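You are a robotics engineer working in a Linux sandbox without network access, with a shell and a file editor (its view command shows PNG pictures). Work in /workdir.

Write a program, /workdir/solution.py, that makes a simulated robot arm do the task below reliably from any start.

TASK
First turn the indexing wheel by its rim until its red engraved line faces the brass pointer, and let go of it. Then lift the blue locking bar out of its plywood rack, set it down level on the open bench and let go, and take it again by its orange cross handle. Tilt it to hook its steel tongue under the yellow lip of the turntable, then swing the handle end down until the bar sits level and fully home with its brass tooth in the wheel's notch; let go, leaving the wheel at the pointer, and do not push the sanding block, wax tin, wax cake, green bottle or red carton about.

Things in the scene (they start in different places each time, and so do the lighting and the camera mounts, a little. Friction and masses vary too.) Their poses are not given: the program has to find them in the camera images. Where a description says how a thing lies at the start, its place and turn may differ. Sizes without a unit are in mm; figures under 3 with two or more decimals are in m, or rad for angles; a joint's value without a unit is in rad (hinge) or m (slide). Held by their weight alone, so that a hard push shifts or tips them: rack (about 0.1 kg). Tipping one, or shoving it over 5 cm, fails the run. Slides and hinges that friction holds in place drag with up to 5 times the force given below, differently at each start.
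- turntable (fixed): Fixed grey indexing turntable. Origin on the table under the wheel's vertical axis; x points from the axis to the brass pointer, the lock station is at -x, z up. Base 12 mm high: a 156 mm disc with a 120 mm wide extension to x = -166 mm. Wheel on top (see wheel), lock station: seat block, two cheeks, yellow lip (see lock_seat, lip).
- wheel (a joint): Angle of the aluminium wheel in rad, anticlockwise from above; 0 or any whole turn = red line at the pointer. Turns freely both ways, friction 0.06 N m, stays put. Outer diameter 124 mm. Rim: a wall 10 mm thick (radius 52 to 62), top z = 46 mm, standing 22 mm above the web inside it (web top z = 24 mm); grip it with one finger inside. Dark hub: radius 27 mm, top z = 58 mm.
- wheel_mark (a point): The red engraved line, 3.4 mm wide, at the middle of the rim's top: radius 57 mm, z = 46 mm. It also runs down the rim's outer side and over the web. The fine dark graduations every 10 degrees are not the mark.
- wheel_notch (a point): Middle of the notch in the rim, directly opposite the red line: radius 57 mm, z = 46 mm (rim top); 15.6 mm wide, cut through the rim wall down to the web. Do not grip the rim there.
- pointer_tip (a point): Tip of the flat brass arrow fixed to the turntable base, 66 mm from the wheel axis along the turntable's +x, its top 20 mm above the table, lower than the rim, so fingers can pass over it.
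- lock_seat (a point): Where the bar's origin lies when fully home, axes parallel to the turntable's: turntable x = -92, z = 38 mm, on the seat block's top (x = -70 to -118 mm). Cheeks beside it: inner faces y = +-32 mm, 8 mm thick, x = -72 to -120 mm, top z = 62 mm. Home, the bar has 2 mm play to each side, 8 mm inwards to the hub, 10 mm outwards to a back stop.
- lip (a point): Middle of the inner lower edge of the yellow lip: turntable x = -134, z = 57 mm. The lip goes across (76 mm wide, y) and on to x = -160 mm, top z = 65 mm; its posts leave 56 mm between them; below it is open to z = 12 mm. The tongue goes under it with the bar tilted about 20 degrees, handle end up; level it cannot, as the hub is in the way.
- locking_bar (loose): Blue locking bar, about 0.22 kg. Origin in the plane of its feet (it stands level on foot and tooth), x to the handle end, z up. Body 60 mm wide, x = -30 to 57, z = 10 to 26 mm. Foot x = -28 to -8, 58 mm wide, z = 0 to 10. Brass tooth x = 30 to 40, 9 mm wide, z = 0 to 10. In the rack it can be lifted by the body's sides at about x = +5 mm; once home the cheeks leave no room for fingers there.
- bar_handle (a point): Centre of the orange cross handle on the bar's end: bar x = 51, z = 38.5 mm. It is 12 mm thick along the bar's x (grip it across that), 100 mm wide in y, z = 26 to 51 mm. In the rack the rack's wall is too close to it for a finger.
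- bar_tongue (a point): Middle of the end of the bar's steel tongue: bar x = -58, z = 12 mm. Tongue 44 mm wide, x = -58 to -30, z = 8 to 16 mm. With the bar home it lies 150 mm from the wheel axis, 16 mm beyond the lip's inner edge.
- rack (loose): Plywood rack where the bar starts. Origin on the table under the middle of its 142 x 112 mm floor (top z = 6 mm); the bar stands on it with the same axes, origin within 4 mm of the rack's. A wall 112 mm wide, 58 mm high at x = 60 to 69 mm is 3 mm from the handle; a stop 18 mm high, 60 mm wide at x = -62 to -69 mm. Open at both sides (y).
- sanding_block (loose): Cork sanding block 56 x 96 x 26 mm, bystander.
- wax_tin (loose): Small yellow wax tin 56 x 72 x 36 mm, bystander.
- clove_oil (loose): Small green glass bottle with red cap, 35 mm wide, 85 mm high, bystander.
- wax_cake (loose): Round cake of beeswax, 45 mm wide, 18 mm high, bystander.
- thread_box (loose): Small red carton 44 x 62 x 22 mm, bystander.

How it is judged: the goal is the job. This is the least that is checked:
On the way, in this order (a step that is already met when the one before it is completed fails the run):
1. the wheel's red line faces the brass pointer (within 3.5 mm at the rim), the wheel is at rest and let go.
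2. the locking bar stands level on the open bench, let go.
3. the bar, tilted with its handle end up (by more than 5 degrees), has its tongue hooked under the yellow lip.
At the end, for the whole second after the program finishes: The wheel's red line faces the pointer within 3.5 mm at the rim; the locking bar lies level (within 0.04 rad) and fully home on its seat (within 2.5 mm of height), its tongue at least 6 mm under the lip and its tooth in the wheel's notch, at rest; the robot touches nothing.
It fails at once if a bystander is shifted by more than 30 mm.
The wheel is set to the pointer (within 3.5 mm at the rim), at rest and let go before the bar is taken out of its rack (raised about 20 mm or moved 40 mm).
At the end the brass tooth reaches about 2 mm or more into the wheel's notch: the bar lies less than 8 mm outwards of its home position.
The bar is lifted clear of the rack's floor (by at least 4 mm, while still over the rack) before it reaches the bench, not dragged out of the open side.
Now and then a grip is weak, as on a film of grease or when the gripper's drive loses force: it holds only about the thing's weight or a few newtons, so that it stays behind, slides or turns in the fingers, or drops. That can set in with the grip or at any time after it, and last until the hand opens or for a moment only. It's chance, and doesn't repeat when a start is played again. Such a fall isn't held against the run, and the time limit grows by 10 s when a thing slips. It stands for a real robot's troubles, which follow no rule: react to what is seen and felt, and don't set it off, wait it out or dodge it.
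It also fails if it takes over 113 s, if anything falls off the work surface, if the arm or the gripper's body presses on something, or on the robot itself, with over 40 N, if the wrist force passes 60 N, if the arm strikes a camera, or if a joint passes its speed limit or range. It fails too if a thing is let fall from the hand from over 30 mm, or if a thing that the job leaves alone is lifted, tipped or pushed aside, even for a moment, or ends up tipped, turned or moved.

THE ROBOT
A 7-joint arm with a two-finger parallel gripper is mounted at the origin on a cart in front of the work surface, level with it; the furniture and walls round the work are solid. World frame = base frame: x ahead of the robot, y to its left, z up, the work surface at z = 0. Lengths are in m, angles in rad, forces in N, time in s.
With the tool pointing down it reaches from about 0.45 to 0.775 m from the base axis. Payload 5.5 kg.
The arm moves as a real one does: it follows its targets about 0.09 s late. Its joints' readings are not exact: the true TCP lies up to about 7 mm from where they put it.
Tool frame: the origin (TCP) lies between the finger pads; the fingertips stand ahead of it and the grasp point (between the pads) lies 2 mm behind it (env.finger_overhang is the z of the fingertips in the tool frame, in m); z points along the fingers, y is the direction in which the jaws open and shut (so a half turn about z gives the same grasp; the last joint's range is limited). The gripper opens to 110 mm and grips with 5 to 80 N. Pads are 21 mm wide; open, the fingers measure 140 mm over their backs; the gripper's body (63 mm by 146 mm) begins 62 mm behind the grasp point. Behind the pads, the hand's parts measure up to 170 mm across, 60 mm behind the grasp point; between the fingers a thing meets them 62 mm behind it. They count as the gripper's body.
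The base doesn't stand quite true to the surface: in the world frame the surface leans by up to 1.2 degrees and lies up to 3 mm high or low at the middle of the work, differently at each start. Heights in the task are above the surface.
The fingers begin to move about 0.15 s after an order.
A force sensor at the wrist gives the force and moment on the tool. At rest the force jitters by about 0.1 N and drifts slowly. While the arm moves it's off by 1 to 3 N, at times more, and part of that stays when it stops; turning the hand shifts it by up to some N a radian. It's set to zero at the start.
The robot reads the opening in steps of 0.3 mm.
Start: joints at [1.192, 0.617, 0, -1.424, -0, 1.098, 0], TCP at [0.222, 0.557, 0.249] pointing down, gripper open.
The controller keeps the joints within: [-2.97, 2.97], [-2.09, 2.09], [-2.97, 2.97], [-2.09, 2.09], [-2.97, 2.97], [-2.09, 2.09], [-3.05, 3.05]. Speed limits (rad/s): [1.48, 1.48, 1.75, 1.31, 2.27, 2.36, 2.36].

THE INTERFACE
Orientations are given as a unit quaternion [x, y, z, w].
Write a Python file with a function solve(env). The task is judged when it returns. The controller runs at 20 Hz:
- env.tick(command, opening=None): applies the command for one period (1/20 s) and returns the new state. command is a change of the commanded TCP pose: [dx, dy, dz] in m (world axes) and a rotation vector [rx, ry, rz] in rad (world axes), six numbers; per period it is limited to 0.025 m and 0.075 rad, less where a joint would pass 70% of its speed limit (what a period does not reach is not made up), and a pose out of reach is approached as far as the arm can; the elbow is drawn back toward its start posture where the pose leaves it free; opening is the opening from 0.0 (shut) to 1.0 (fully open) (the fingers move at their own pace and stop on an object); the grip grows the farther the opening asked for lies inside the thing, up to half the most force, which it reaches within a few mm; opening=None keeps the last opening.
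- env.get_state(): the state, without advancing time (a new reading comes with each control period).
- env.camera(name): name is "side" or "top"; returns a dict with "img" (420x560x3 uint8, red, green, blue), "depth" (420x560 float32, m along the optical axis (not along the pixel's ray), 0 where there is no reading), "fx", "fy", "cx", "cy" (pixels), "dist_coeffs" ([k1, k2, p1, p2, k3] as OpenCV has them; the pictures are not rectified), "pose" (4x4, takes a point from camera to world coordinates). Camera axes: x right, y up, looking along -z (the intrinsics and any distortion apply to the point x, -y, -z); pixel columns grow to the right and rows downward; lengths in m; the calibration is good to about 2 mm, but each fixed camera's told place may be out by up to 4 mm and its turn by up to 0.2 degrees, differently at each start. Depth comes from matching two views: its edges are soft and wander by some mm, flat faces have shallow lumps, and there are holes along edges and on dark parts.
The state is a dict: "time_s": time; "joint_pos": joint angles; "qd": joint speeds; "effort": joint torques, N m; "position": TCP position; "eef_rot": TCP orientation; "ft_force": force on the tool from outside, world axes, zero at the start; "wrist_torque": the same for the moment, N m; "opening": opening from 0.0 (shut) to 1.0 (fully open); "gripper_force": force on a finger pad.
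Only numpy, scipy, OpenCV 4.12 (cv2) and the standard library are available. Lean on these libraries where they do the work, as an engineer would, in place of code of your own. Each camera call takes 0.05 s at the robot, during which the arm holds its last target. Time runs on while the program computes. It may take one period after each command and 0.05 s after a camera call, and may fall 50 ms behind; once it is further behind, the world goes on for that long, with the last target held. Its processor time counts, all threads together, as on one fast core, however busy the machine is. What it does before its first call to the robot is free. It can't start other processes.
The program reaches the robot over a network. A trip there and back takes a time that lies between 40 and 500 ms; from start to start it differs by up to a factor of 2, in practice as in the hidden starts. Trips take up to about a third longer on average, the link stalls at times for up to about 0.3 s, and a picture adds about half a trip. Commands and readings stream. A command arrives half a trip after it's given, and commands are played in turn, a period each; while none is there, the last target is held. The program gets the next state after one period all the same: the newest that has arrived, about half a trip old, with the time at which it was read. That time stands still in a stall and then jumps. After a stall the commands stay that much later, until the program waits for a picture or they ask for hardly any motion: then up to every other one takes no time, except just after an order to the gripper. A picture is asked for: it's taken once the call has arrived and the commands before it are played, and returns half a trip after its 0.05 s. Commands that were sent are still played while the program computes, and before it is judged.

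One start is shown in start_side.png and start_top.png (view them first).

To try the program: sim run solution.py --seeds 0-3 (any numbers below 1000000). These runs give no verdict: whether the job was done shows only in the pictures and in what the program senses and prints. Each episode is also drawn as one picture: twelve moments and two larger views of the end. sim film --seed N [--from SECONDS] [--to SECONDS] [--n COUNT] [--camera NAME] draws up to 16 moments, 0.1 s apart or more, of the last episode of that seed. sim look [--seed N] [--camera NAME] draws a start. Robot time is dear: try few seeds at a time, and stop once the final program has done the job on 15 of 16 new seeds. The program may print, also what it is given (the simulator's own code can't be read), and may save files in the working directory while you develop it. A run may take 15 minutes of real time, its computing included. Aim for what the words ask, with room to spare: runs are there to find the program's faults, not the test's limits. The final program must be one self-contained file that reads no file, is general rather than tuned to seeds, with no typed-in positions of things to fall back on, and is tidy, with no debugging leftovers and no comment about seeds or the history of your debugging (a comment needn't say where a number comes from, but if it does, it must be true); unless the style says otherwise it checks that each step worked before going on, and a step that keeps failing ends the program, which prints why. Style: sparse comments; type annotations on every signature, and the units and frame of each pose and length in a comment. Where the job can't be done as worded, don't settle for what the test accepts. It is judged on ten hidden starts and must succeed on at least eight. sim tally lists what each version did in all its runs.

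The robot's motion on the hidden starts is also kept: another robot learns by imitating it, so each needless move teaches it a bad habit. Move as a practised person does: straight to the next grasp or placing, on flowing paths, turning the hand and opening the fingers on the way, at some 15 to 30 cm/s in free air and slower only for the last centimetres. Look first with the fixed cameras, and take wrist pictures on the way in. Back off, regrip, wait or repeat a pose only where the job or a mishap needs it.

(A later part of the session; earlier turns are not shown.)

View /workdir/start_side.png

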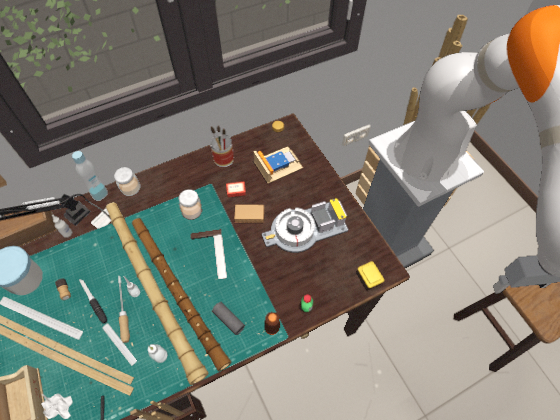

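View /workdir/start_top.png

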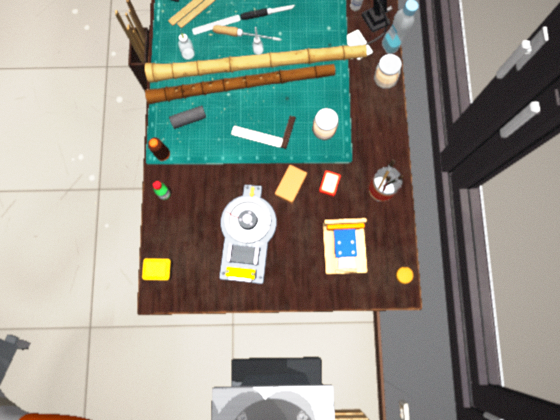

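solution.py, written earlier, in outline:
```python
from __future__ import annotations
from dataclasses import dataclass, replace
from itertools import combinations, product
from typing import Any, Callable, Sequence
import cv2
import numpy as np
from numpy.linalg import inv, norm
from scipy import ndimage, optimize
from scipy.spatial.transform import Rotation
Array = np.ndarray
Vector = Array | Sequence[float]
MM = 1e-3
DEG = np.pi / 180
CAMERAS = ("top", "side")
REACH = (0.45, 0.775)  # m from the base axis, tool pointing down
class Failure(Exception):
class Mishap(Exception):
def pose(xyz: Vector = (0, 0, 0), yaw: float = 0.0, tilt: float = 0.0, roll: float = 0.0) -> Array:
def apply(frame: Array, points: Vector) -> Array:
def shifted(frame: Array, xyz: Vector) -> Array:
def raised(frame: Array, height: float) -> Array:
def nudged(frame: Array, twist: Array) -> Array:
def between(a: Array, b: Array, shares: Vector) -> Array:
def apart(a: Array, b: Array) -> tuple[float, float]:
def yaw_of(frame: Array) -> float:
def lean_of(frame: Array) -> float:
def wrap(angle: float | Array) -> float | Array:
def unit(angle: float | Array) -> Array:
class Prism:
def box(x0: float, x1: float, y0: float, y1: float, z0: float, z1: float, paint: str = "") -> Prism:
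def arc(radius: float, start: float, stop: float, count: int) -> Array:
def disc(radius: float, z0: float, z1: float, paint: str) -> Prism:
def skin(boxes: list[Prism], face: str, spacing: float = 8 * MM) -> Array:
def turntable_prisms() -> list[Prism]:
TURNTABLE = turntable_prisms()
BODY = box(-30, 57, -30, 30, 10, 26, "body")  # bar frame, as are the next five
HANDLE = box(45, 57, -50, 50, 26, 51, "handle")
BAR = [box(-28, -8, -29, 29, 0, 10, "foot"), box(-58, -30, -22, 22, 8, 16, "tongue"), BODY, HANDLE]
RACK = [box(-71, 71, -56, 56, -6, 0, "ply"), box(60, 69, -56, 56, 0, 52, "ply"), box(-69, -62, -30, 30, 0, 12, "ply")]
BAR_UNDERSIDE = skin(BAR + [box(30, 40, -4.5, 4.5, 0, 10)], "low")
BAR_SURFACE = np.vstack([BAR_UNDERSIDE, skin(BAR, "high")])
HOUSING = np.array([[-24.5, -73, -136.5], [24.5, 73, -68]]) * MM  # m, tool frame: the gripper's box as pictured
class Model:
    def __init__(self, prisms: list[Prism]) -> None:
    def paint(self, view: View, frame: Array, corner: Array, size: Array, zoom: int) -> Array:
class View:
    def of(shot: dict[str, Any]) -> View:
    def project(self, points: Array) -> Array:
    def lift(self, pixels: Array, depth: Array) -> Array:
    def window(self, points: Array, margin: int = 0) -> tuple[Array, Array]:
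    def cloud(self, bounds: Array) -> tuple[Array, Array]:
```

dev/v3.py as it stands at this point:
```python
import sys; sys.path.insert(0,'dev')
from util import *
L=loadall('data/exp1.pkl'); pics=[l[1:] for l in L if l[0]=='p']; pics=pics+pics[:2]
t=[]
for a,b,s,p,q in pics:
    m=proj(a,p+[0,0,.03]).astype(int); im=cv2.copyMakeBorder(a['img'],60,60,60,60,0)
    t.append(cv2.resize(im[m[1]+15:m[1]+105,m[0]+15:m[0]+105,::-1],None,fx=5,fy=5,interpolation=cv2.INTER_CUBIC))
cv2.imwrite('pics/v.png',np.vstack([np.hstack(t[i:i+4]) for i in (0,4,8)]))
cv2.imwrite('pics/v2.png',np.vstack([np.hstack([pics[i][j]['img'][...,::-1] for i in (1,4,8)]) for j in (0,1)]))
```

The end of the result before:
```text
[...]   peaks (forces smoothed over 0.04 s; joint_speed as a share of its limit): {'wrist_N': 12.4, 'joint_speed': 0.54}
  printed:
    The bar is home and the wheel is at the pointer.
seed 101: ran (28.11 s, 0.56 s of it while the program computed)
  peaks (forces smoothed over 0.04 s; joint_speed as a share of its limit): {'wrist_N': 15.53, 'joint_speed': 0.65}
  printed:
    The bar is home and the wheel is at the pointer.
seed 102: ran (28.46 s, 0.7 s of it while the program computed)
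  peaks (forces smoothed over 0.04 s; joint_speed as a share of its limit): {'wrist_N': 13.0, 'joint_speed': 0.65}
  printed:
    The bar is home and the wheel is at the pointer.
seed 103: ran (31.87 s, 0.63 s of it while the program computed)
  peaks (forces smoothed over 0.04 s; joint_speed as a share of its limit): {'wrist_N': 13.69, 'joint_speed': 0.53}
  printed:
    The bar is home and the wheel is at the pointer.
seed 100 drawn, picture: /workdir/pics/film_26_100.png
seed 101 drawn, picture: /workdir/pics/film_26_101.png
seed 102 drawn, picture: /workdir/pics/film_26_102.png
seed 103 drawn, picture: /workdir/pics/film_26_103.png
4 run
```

```bash
cd /workdir && cat > dev/ends.py <<'E'
import sys,glob,cv2,numpy as np
t=[]
for s in sys.argv[1:]:
    f=sorted(glob.glob(f'pics/film_*_{s}.png'),key=lambda f:int(f.split('_')[1]))[-1]
    im=cv2.imread(f); top=im[675:,:600]; side=im[675:,600:]
    a=cv2.resize(top[160:350,130:470],None,fx=2,fy=2,interpolation=cv2.INTER_CUBIC); b=cv2.resize(side[190:380,240:440],None,fx=2,fy=2,interpolation=cv2.INTER_CUBIC)
    x=np.hstack([a,b]); cv2.putText(x,s,(5,20),0,.7,(0,255,255),2); t.append(x)
while len(t)%2: t.append(0*t[0])
cv2.imwrite('pics/v.png',np.vstack([np.hstack(t[i:i+2]) for i in range(0,len(t),2)]))
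E
python3 dev/ends.py 100 101 102 103
```

View /workdir/pics/v.png

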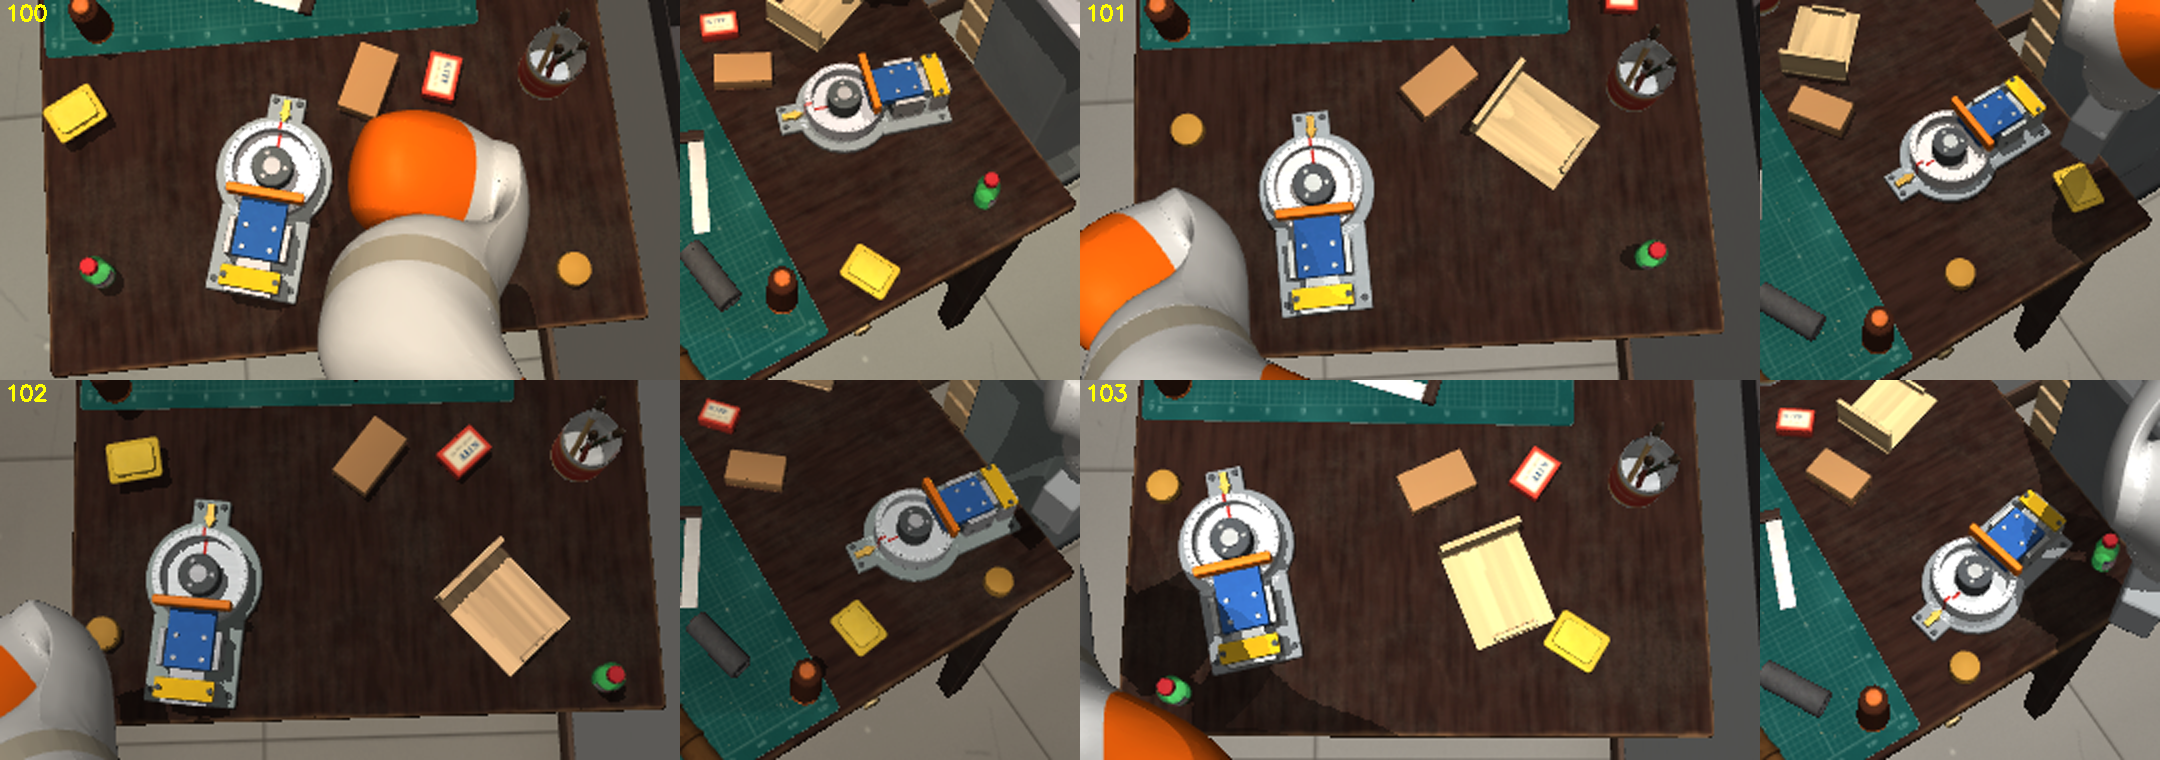

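View /workdir/pics/film_26_101.png

```bash
cd /workdir && sim run solution.py --seeds 104-107 2>&1 | tail -40; python3 dev/ends.py 104 105 106 107; sim tally | tail -2
```

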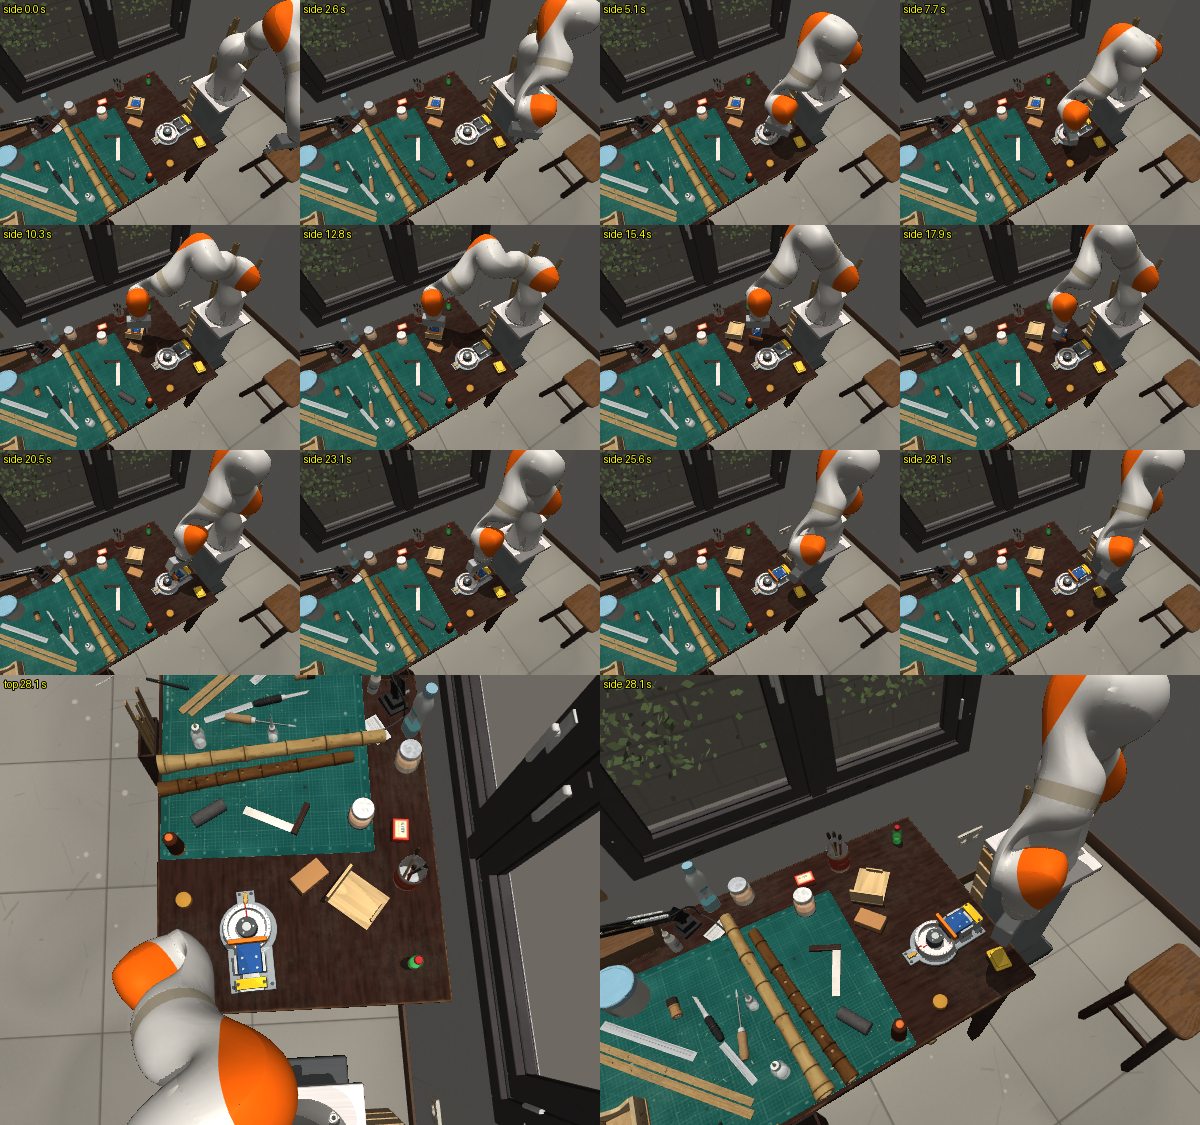

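```text
seed 104: ran (27.12 s, 0.5 s of it while the program computed)
  peaks (forces smoothed over 0.04 s; joint_speed as a share of its limit): {'wrist_N': 11.65, 'joint_speed': 0.55}
  printed:
    The bar is home and the wheel is at the pointer.
seed 105: ran (29.03 s, 0.57 s of it while the program computed)
  peaks (forces smoothed over 0.04 s; joint_speed as a share of its limit): {'wrist_N': 14.55, 'joint_speed': 0.53}
  printed:
    The bar is home and the wheel is at the pointer.
seed 106: ran (29.22 s, 0.53 s of it while the program computed)
  peaks (forces smoothed over 0.04 s; joint_speed as a share of its limit): {'wrist_N': 12.6, 'joint_speed': 0.54}
  printed:
    The bar is home and the wheel is at the pointer.
seed 107: ran (26.52 s, 0.56 s of it while the program computed)
  peaks (forces smoothed over 0.04 s; joint_speed as a share of its limit): {'wrist_N': 13.26, 'joint_speed': 0.53}
  printed:
    The bar is home and the wheel is at the pointer.
seed 104 drawn, picture: /workdir/pics/film_30_104.png
seed 105 drawn, picture: /workdir/pics/film_30_105.png
seed 106 drawn, picture: /workdir/pics/film_30_106.png
seed 107 drawn, picture: /workdir/pics/film_30_107.png
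4 run
version 10, dev/rec.py: 2 runs, on seeds 9-10; peak wrist force 21 N, highest fall 0 mm, largest shift of a thing to be left alone 0 mm
version 11, solution.py as it stands: 8 runs, on seeds 100-107; peak wrist force 16 N, highest fall 0 mm, largest shift of a thing to be left alone 0 mm
```

View /workdir/pics/v.png

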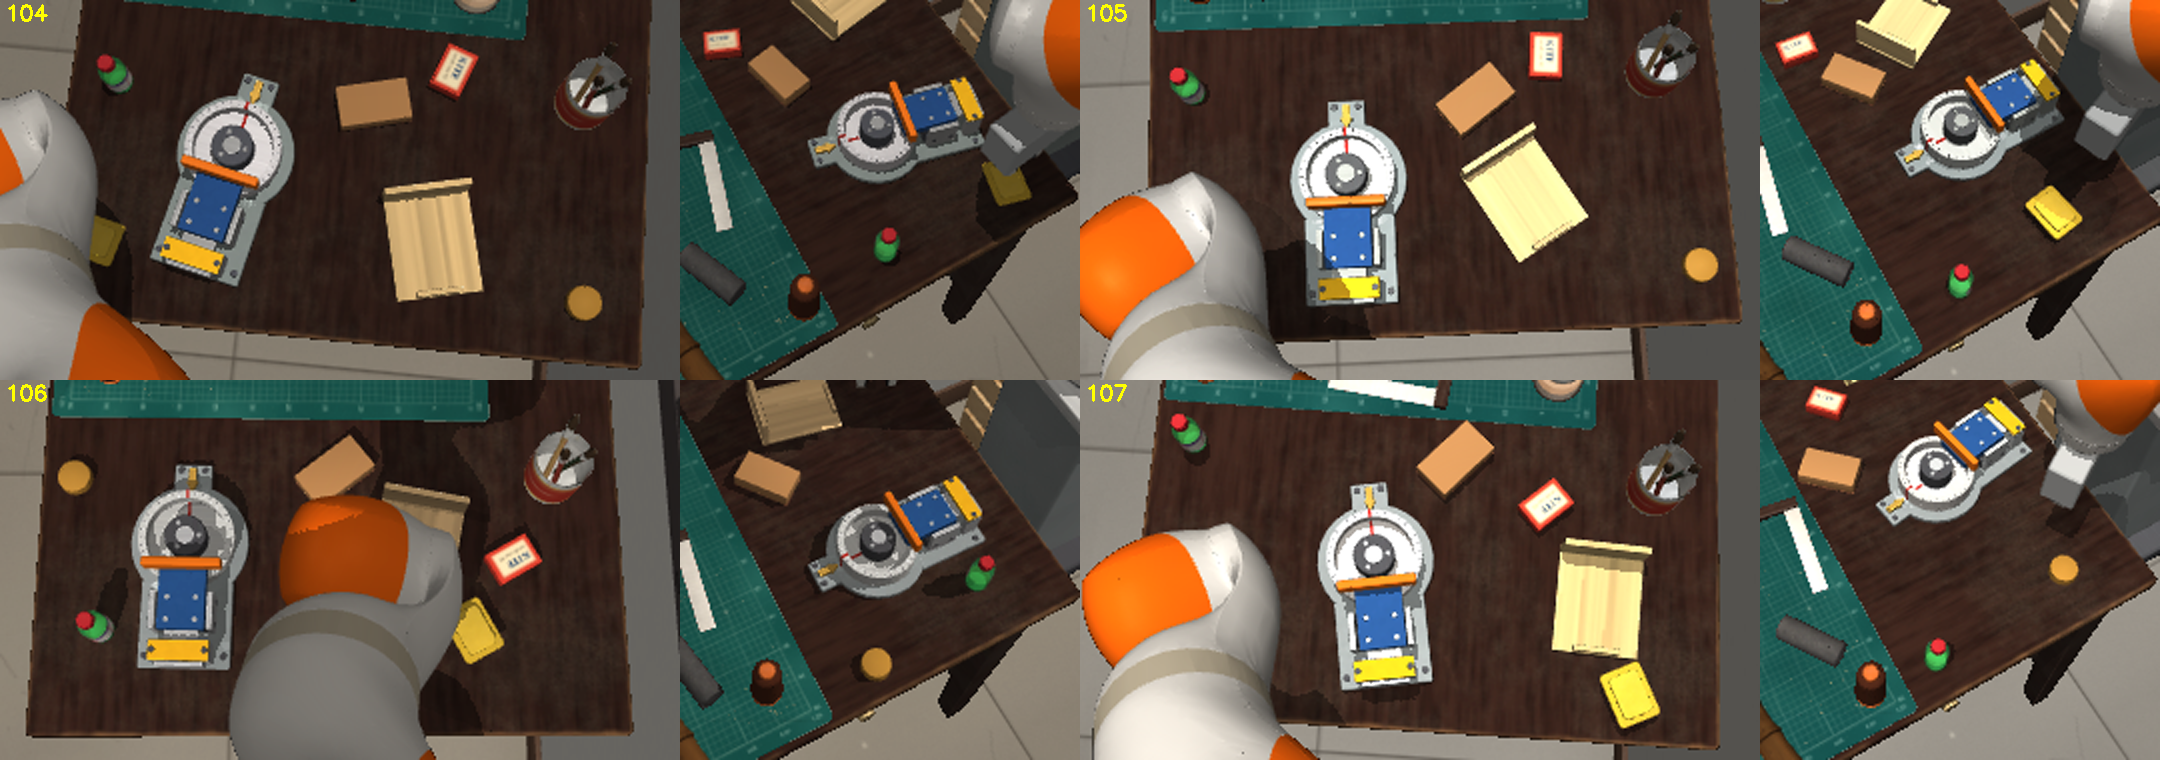

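```bash
cd /workdir && sim run solution.py --seeds 108-111 2>&1 | tail -40; python3 dev/ends.py 108 109 110 111
```

View /workdir/pics/v.png

```text
seed 108: ran (26.86 s, 0.72 s of it while the program computed)
  peaks (forces smoothed over 0.04 s; joint_speed as a share of its limit): {'wrist_N': 13.81, 'joint_speed': 0.57}
  printed:
    The bar is home and the wheel is at the pointer.
seed 109: ran (28.3 s, 0.65 s of it while the program computed)
  peaks (forces smoothed over 0.04 s; joint_speed as a share of its limit): {'wrist_N': 10.85, 'joint_speed': 0.53}
  printed:
    The bar is home and the wheel is at the pointer.
seed 110: ran (42.6 s, 0.85 s of it while the program computed)
  peaks (forces smoothed over 0.04 s; joint_speed as a share of its limit): {'wrist_N': 13.76, 'joint_speed': 0.53}
  printed:
    Looking again: the bar slipped out of the fingers.
    The bar is home and the wheel is at the pointer.
seed 111: ran (30.52 s, 0.59 s of it while the program computed)
  peaks (forces smoothed over 0.04 s; joint_speed as a share of its limit): {'wrist_N': 12.99, 'joint_speed': 0.52}
  printed:
    The bar is home and the wheel is at the pointer.
seed 108 drawn, picture: /workdir/pics/film_34_108.png
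seed 109 drawn, picture: /workdir/pics/film_34_109.png
seed 110 drawn, picture: /workdir/pics/film_34_110.png
seed 111 drawn, picture: /workdir/pics/film_34_111.png
4 run
```

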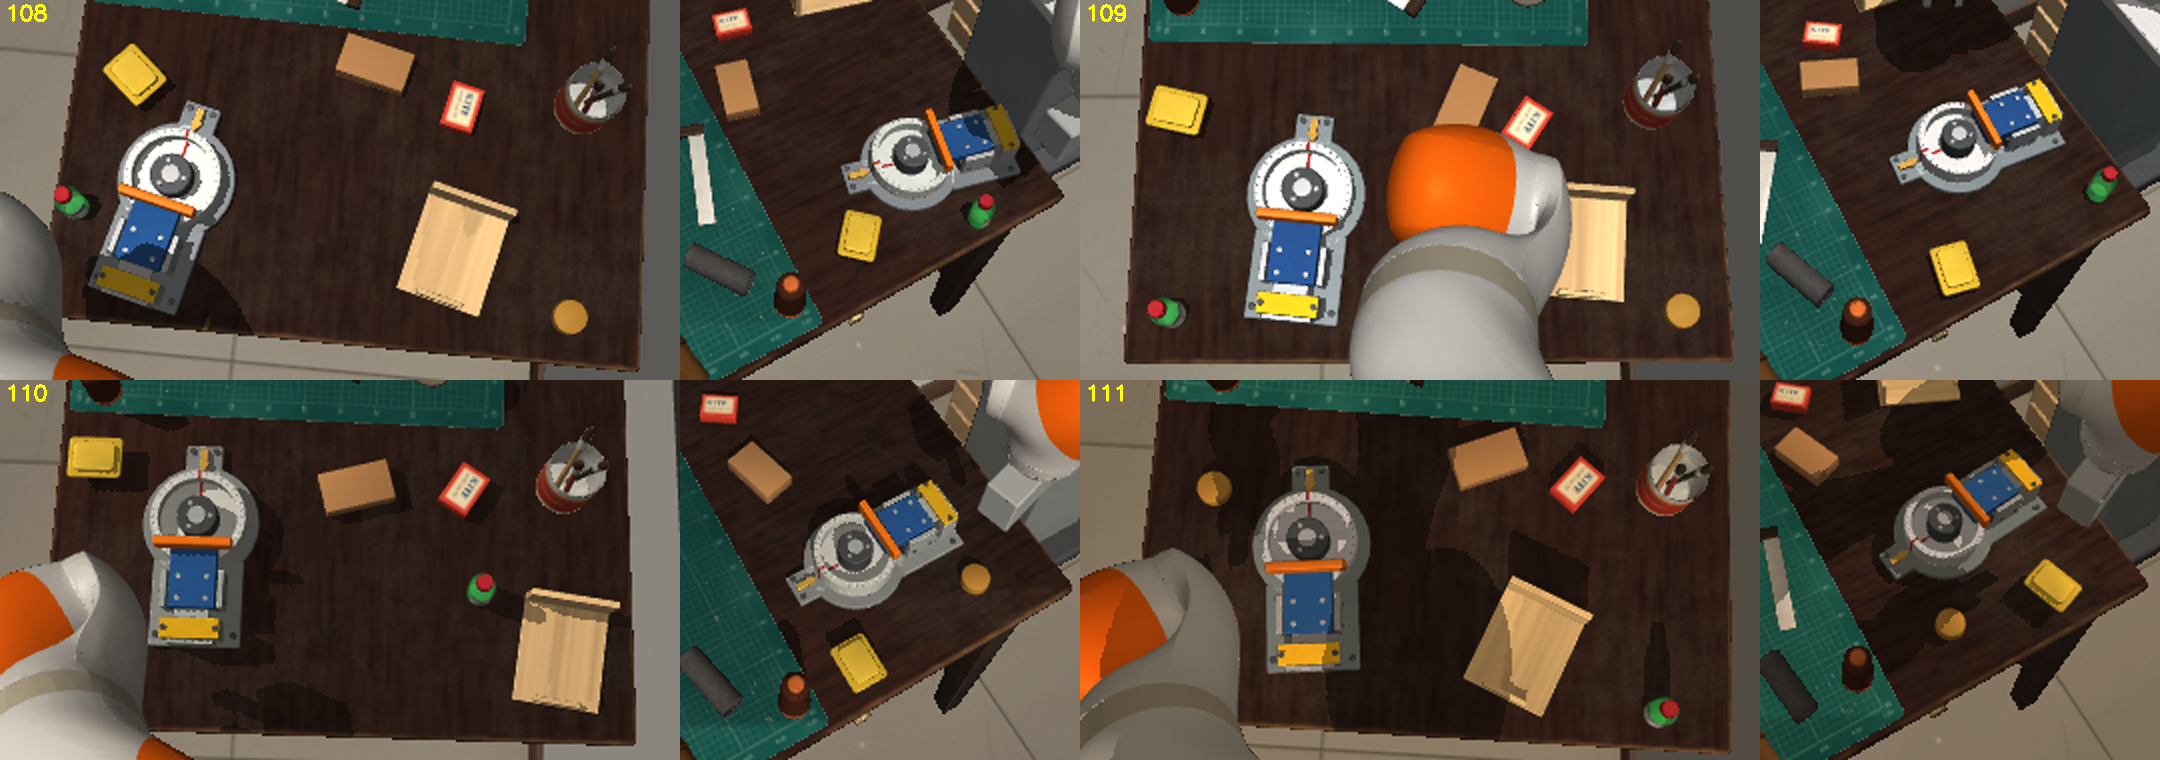

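View /workdir/pics/film_34_110.png

```bash
cd /workdir && sim tally | tail -1; sim film --seed 110 --from 13 --to 28 --n 16 --camera side
```

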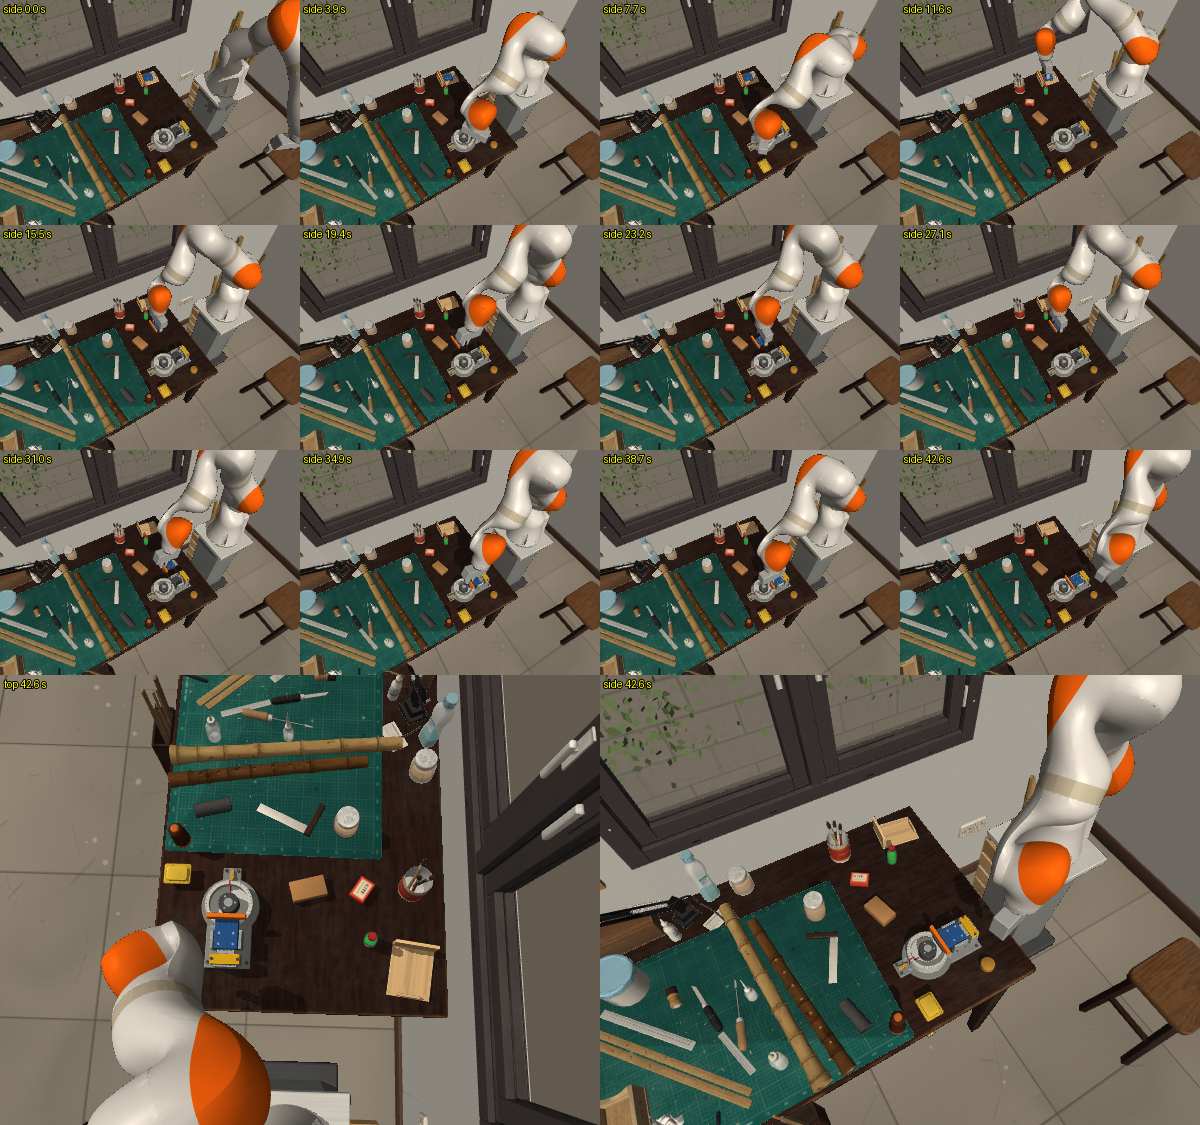

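```text
version 11, solution.py as it stands: 12 runs, on seeds 100-111; peak wrist force 16 N, highest fall 8 mm, largest shift of a thing to be left alone 0 mm
picture: /workdir/pics/part_0_110.png
```

View /workdir/pics/part_0_110.png

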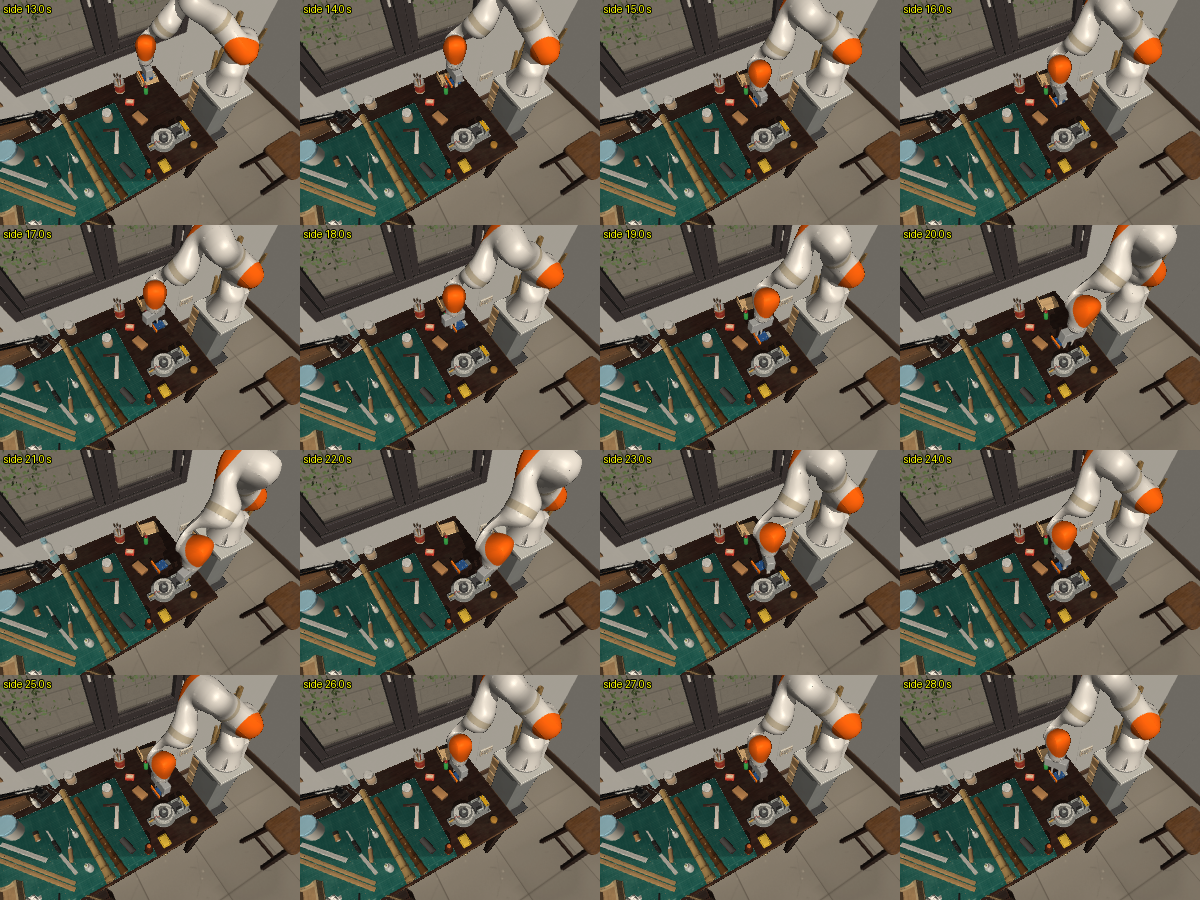

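```bash
cd /workdir && sim run solution.py --seeds 112-115 2>&1 | tail -40; python3 dev/ends.py 112 113 114 115; sim tally
```

View /workdir/pics/v.png

```text
seed 112: ran (27.76 s, 0.68 s of it while the program computed)
  peaks (forces smoothed over 0.04 s; joint_speed as a share of its limit): {'wrist_N': 15.64, 'joint_speed': 0.54}
  printed:
    The bar is home and the wheel is at the pointer.
seed 113: ran (27.38 s, 0.61 s of it while the program computed)
  peaks (forces smoothed over 0.04 s; joint_speed as a share of its limit): {'wrist_N': 13.62, 'joint_speed': 0.52}
  printed:
    The bar is home and the wheel is at the pointer.
seed 114: ran (28.17 s, 0.64 s of it while the program computed)
  peaks (forces smoothed over 0.04 s; joint_speed as a share of its limit): {'wrist_N': 13.33, 'joint_speed': 0.54}
  printed:
    The bar is home and the wheel is at the pointer.
seed 115: ran (25.57 s, 0.65 s of it while the program computed)
  peaks (forces smoothed over 0.04 s; joint_speed as a share of its limit): {'wrist_N': 11.57, 'joint_speed': 0.5}
  printed:
    The bar is home and the wheel is at the pointer.
seed 112 drawn, picture: /workdir/pics/film_38_112.png
seed 113 drawn, picture: /workdir/pics/film_38_113.png
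seed 114 drawn, picture: /workdir/pics/film_38_114.png
seed 115 drawn, picture: /workdir/pics/film_38_115.png
4 run
version 1, cap.py: 6 runs, on seeds 0-5; peak wrist force 0 N, highest fall 0 mm, largest shift of a thing to be left alone 0 mm
version 2, dev/exp1.py: 1 runs, on seeds 1; peak wrist force 61 N, highest fall 0 mm, largest shift of a thing to be left alone 0 mm
version 3, dev/exp1.py: 1 runs, on seeds 1; peak wrist force 33 N, highest fall 0 mm, largest shift of a thing to be left alone 0 mm
version 4, dev/rec.py: 2 runs, on seeds 1,3; peak wrist force 61 N, highest fall 0 mm, largest shift of a thing to be left alone 0 mm
version 5, dev/exp2.py: 1 runs, on seeds 2; peak wrist force 33 N, highest fall 0 mm, largest shift of a thing to be left alone 0 mm
version 6, dev/recp.py: 3 runs, on seeds 3-5; peak wrist force 23 N, highest fall 0 mm, largest shift of a thing to be left alone 0 mm
version 7, dev/fa.py: 2 runs, on seeds 6,11; peak wrist force 52 N, highest fall 0 mm, largest shift of a thing to be left alone 0 mm
version 8, dev/fb.py: 2 runs, on seeds 7,12; peak wrist force 16 N, highest fall 16 mm, largest shift of a thing to be left alone 3 mm
version 9, dev/fc.py: 2 runs, on seeds 8,13; peak wrist force 50 N, highest fall 3 mm, largest shift of a thing to be left alone 0 mm
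version 10, dev/rec.py: 2 runs, on seeds 9-10; peak wrist force 21 N, highest fall 0 mm, largest shift of a thing to be left alone 0 mm
version 11, solution.py as it stands: 16 runs, on seeds 100-115; peak wrist force 16 N, highest fall 8 mm, largest shift of a thing to be left alone 0 mm
```

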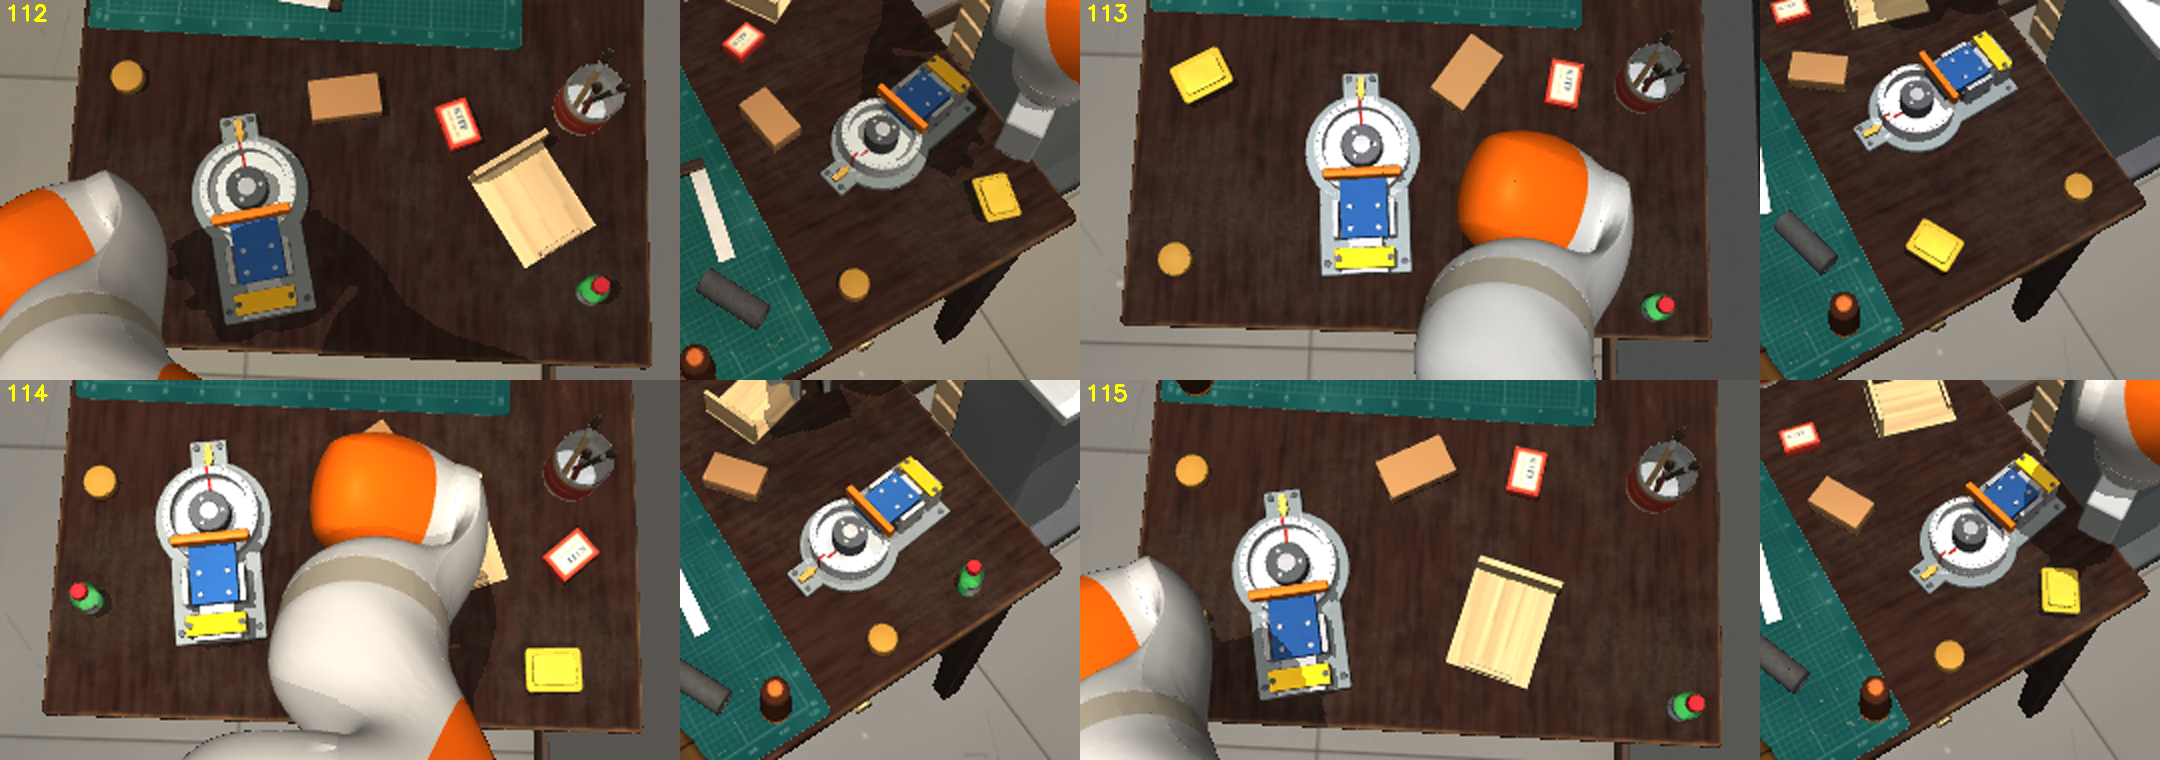

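```bash
cd /workdir && cat dev/recp.py; export OMP_NUM_THREADS=1 OPENBLAS_NUM_THREADS=1; python3 - <<'E'
import pickle,glob,sys,numpy as np
sys.path.insert(0,'.')
from solution import *
np.set_printoptions(suppress=True,precision=2)
for f in sorted(glob.glob('data/r16471*')):
    h=open(f,'rb'); L=[]
    while True:
        try: L.append(pickle.load(h))
        except EOFError: break
    print(f); on=False
    for l in L:
        if l[0]=='t' and any(n[0]=='touch' for n in l[6]):
            st=l[3]; p=apply(inv(l[4]),st['position'])/MM; F=st['ft_force'][2]
            if not on: f0=F; on=True; hit=False
            if F-f0>2.5 and not hit and abs(st['qd']).max()<.05: print(' ',round(st['time_s'],2),p,round(F-f0,1)); hit=True
            if hit and F-f0<.5: hit=False
E
```

```text
import sys; sys.path[:0]=['/workdir','/workdir/dev']
import rec
from solution import *
def probe(job):
    print('bench z',round(rec.touch(job,*job.spot[:2,3],0),2),'lip z',round(rec.touch(job,-.147*1,0,.065)-65,2) if job.arm.reaches(pose([-.147,0,.08])) else None)
def solve(env): rec.solve(env,probe)
data/r16471_1f5d.pkl
  34.07 [-119.63 -171.27    8.82] 5.6
  42.42 [-147.01    0.     73.9 ] 7.6
data/r16471_2853.pkl
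  33.23 [  68.08 -357.57   10.96] 2.9
data/r16471_d824.pkl
  32.94 [  -9.1 -292.6   12.8] 3.5
```

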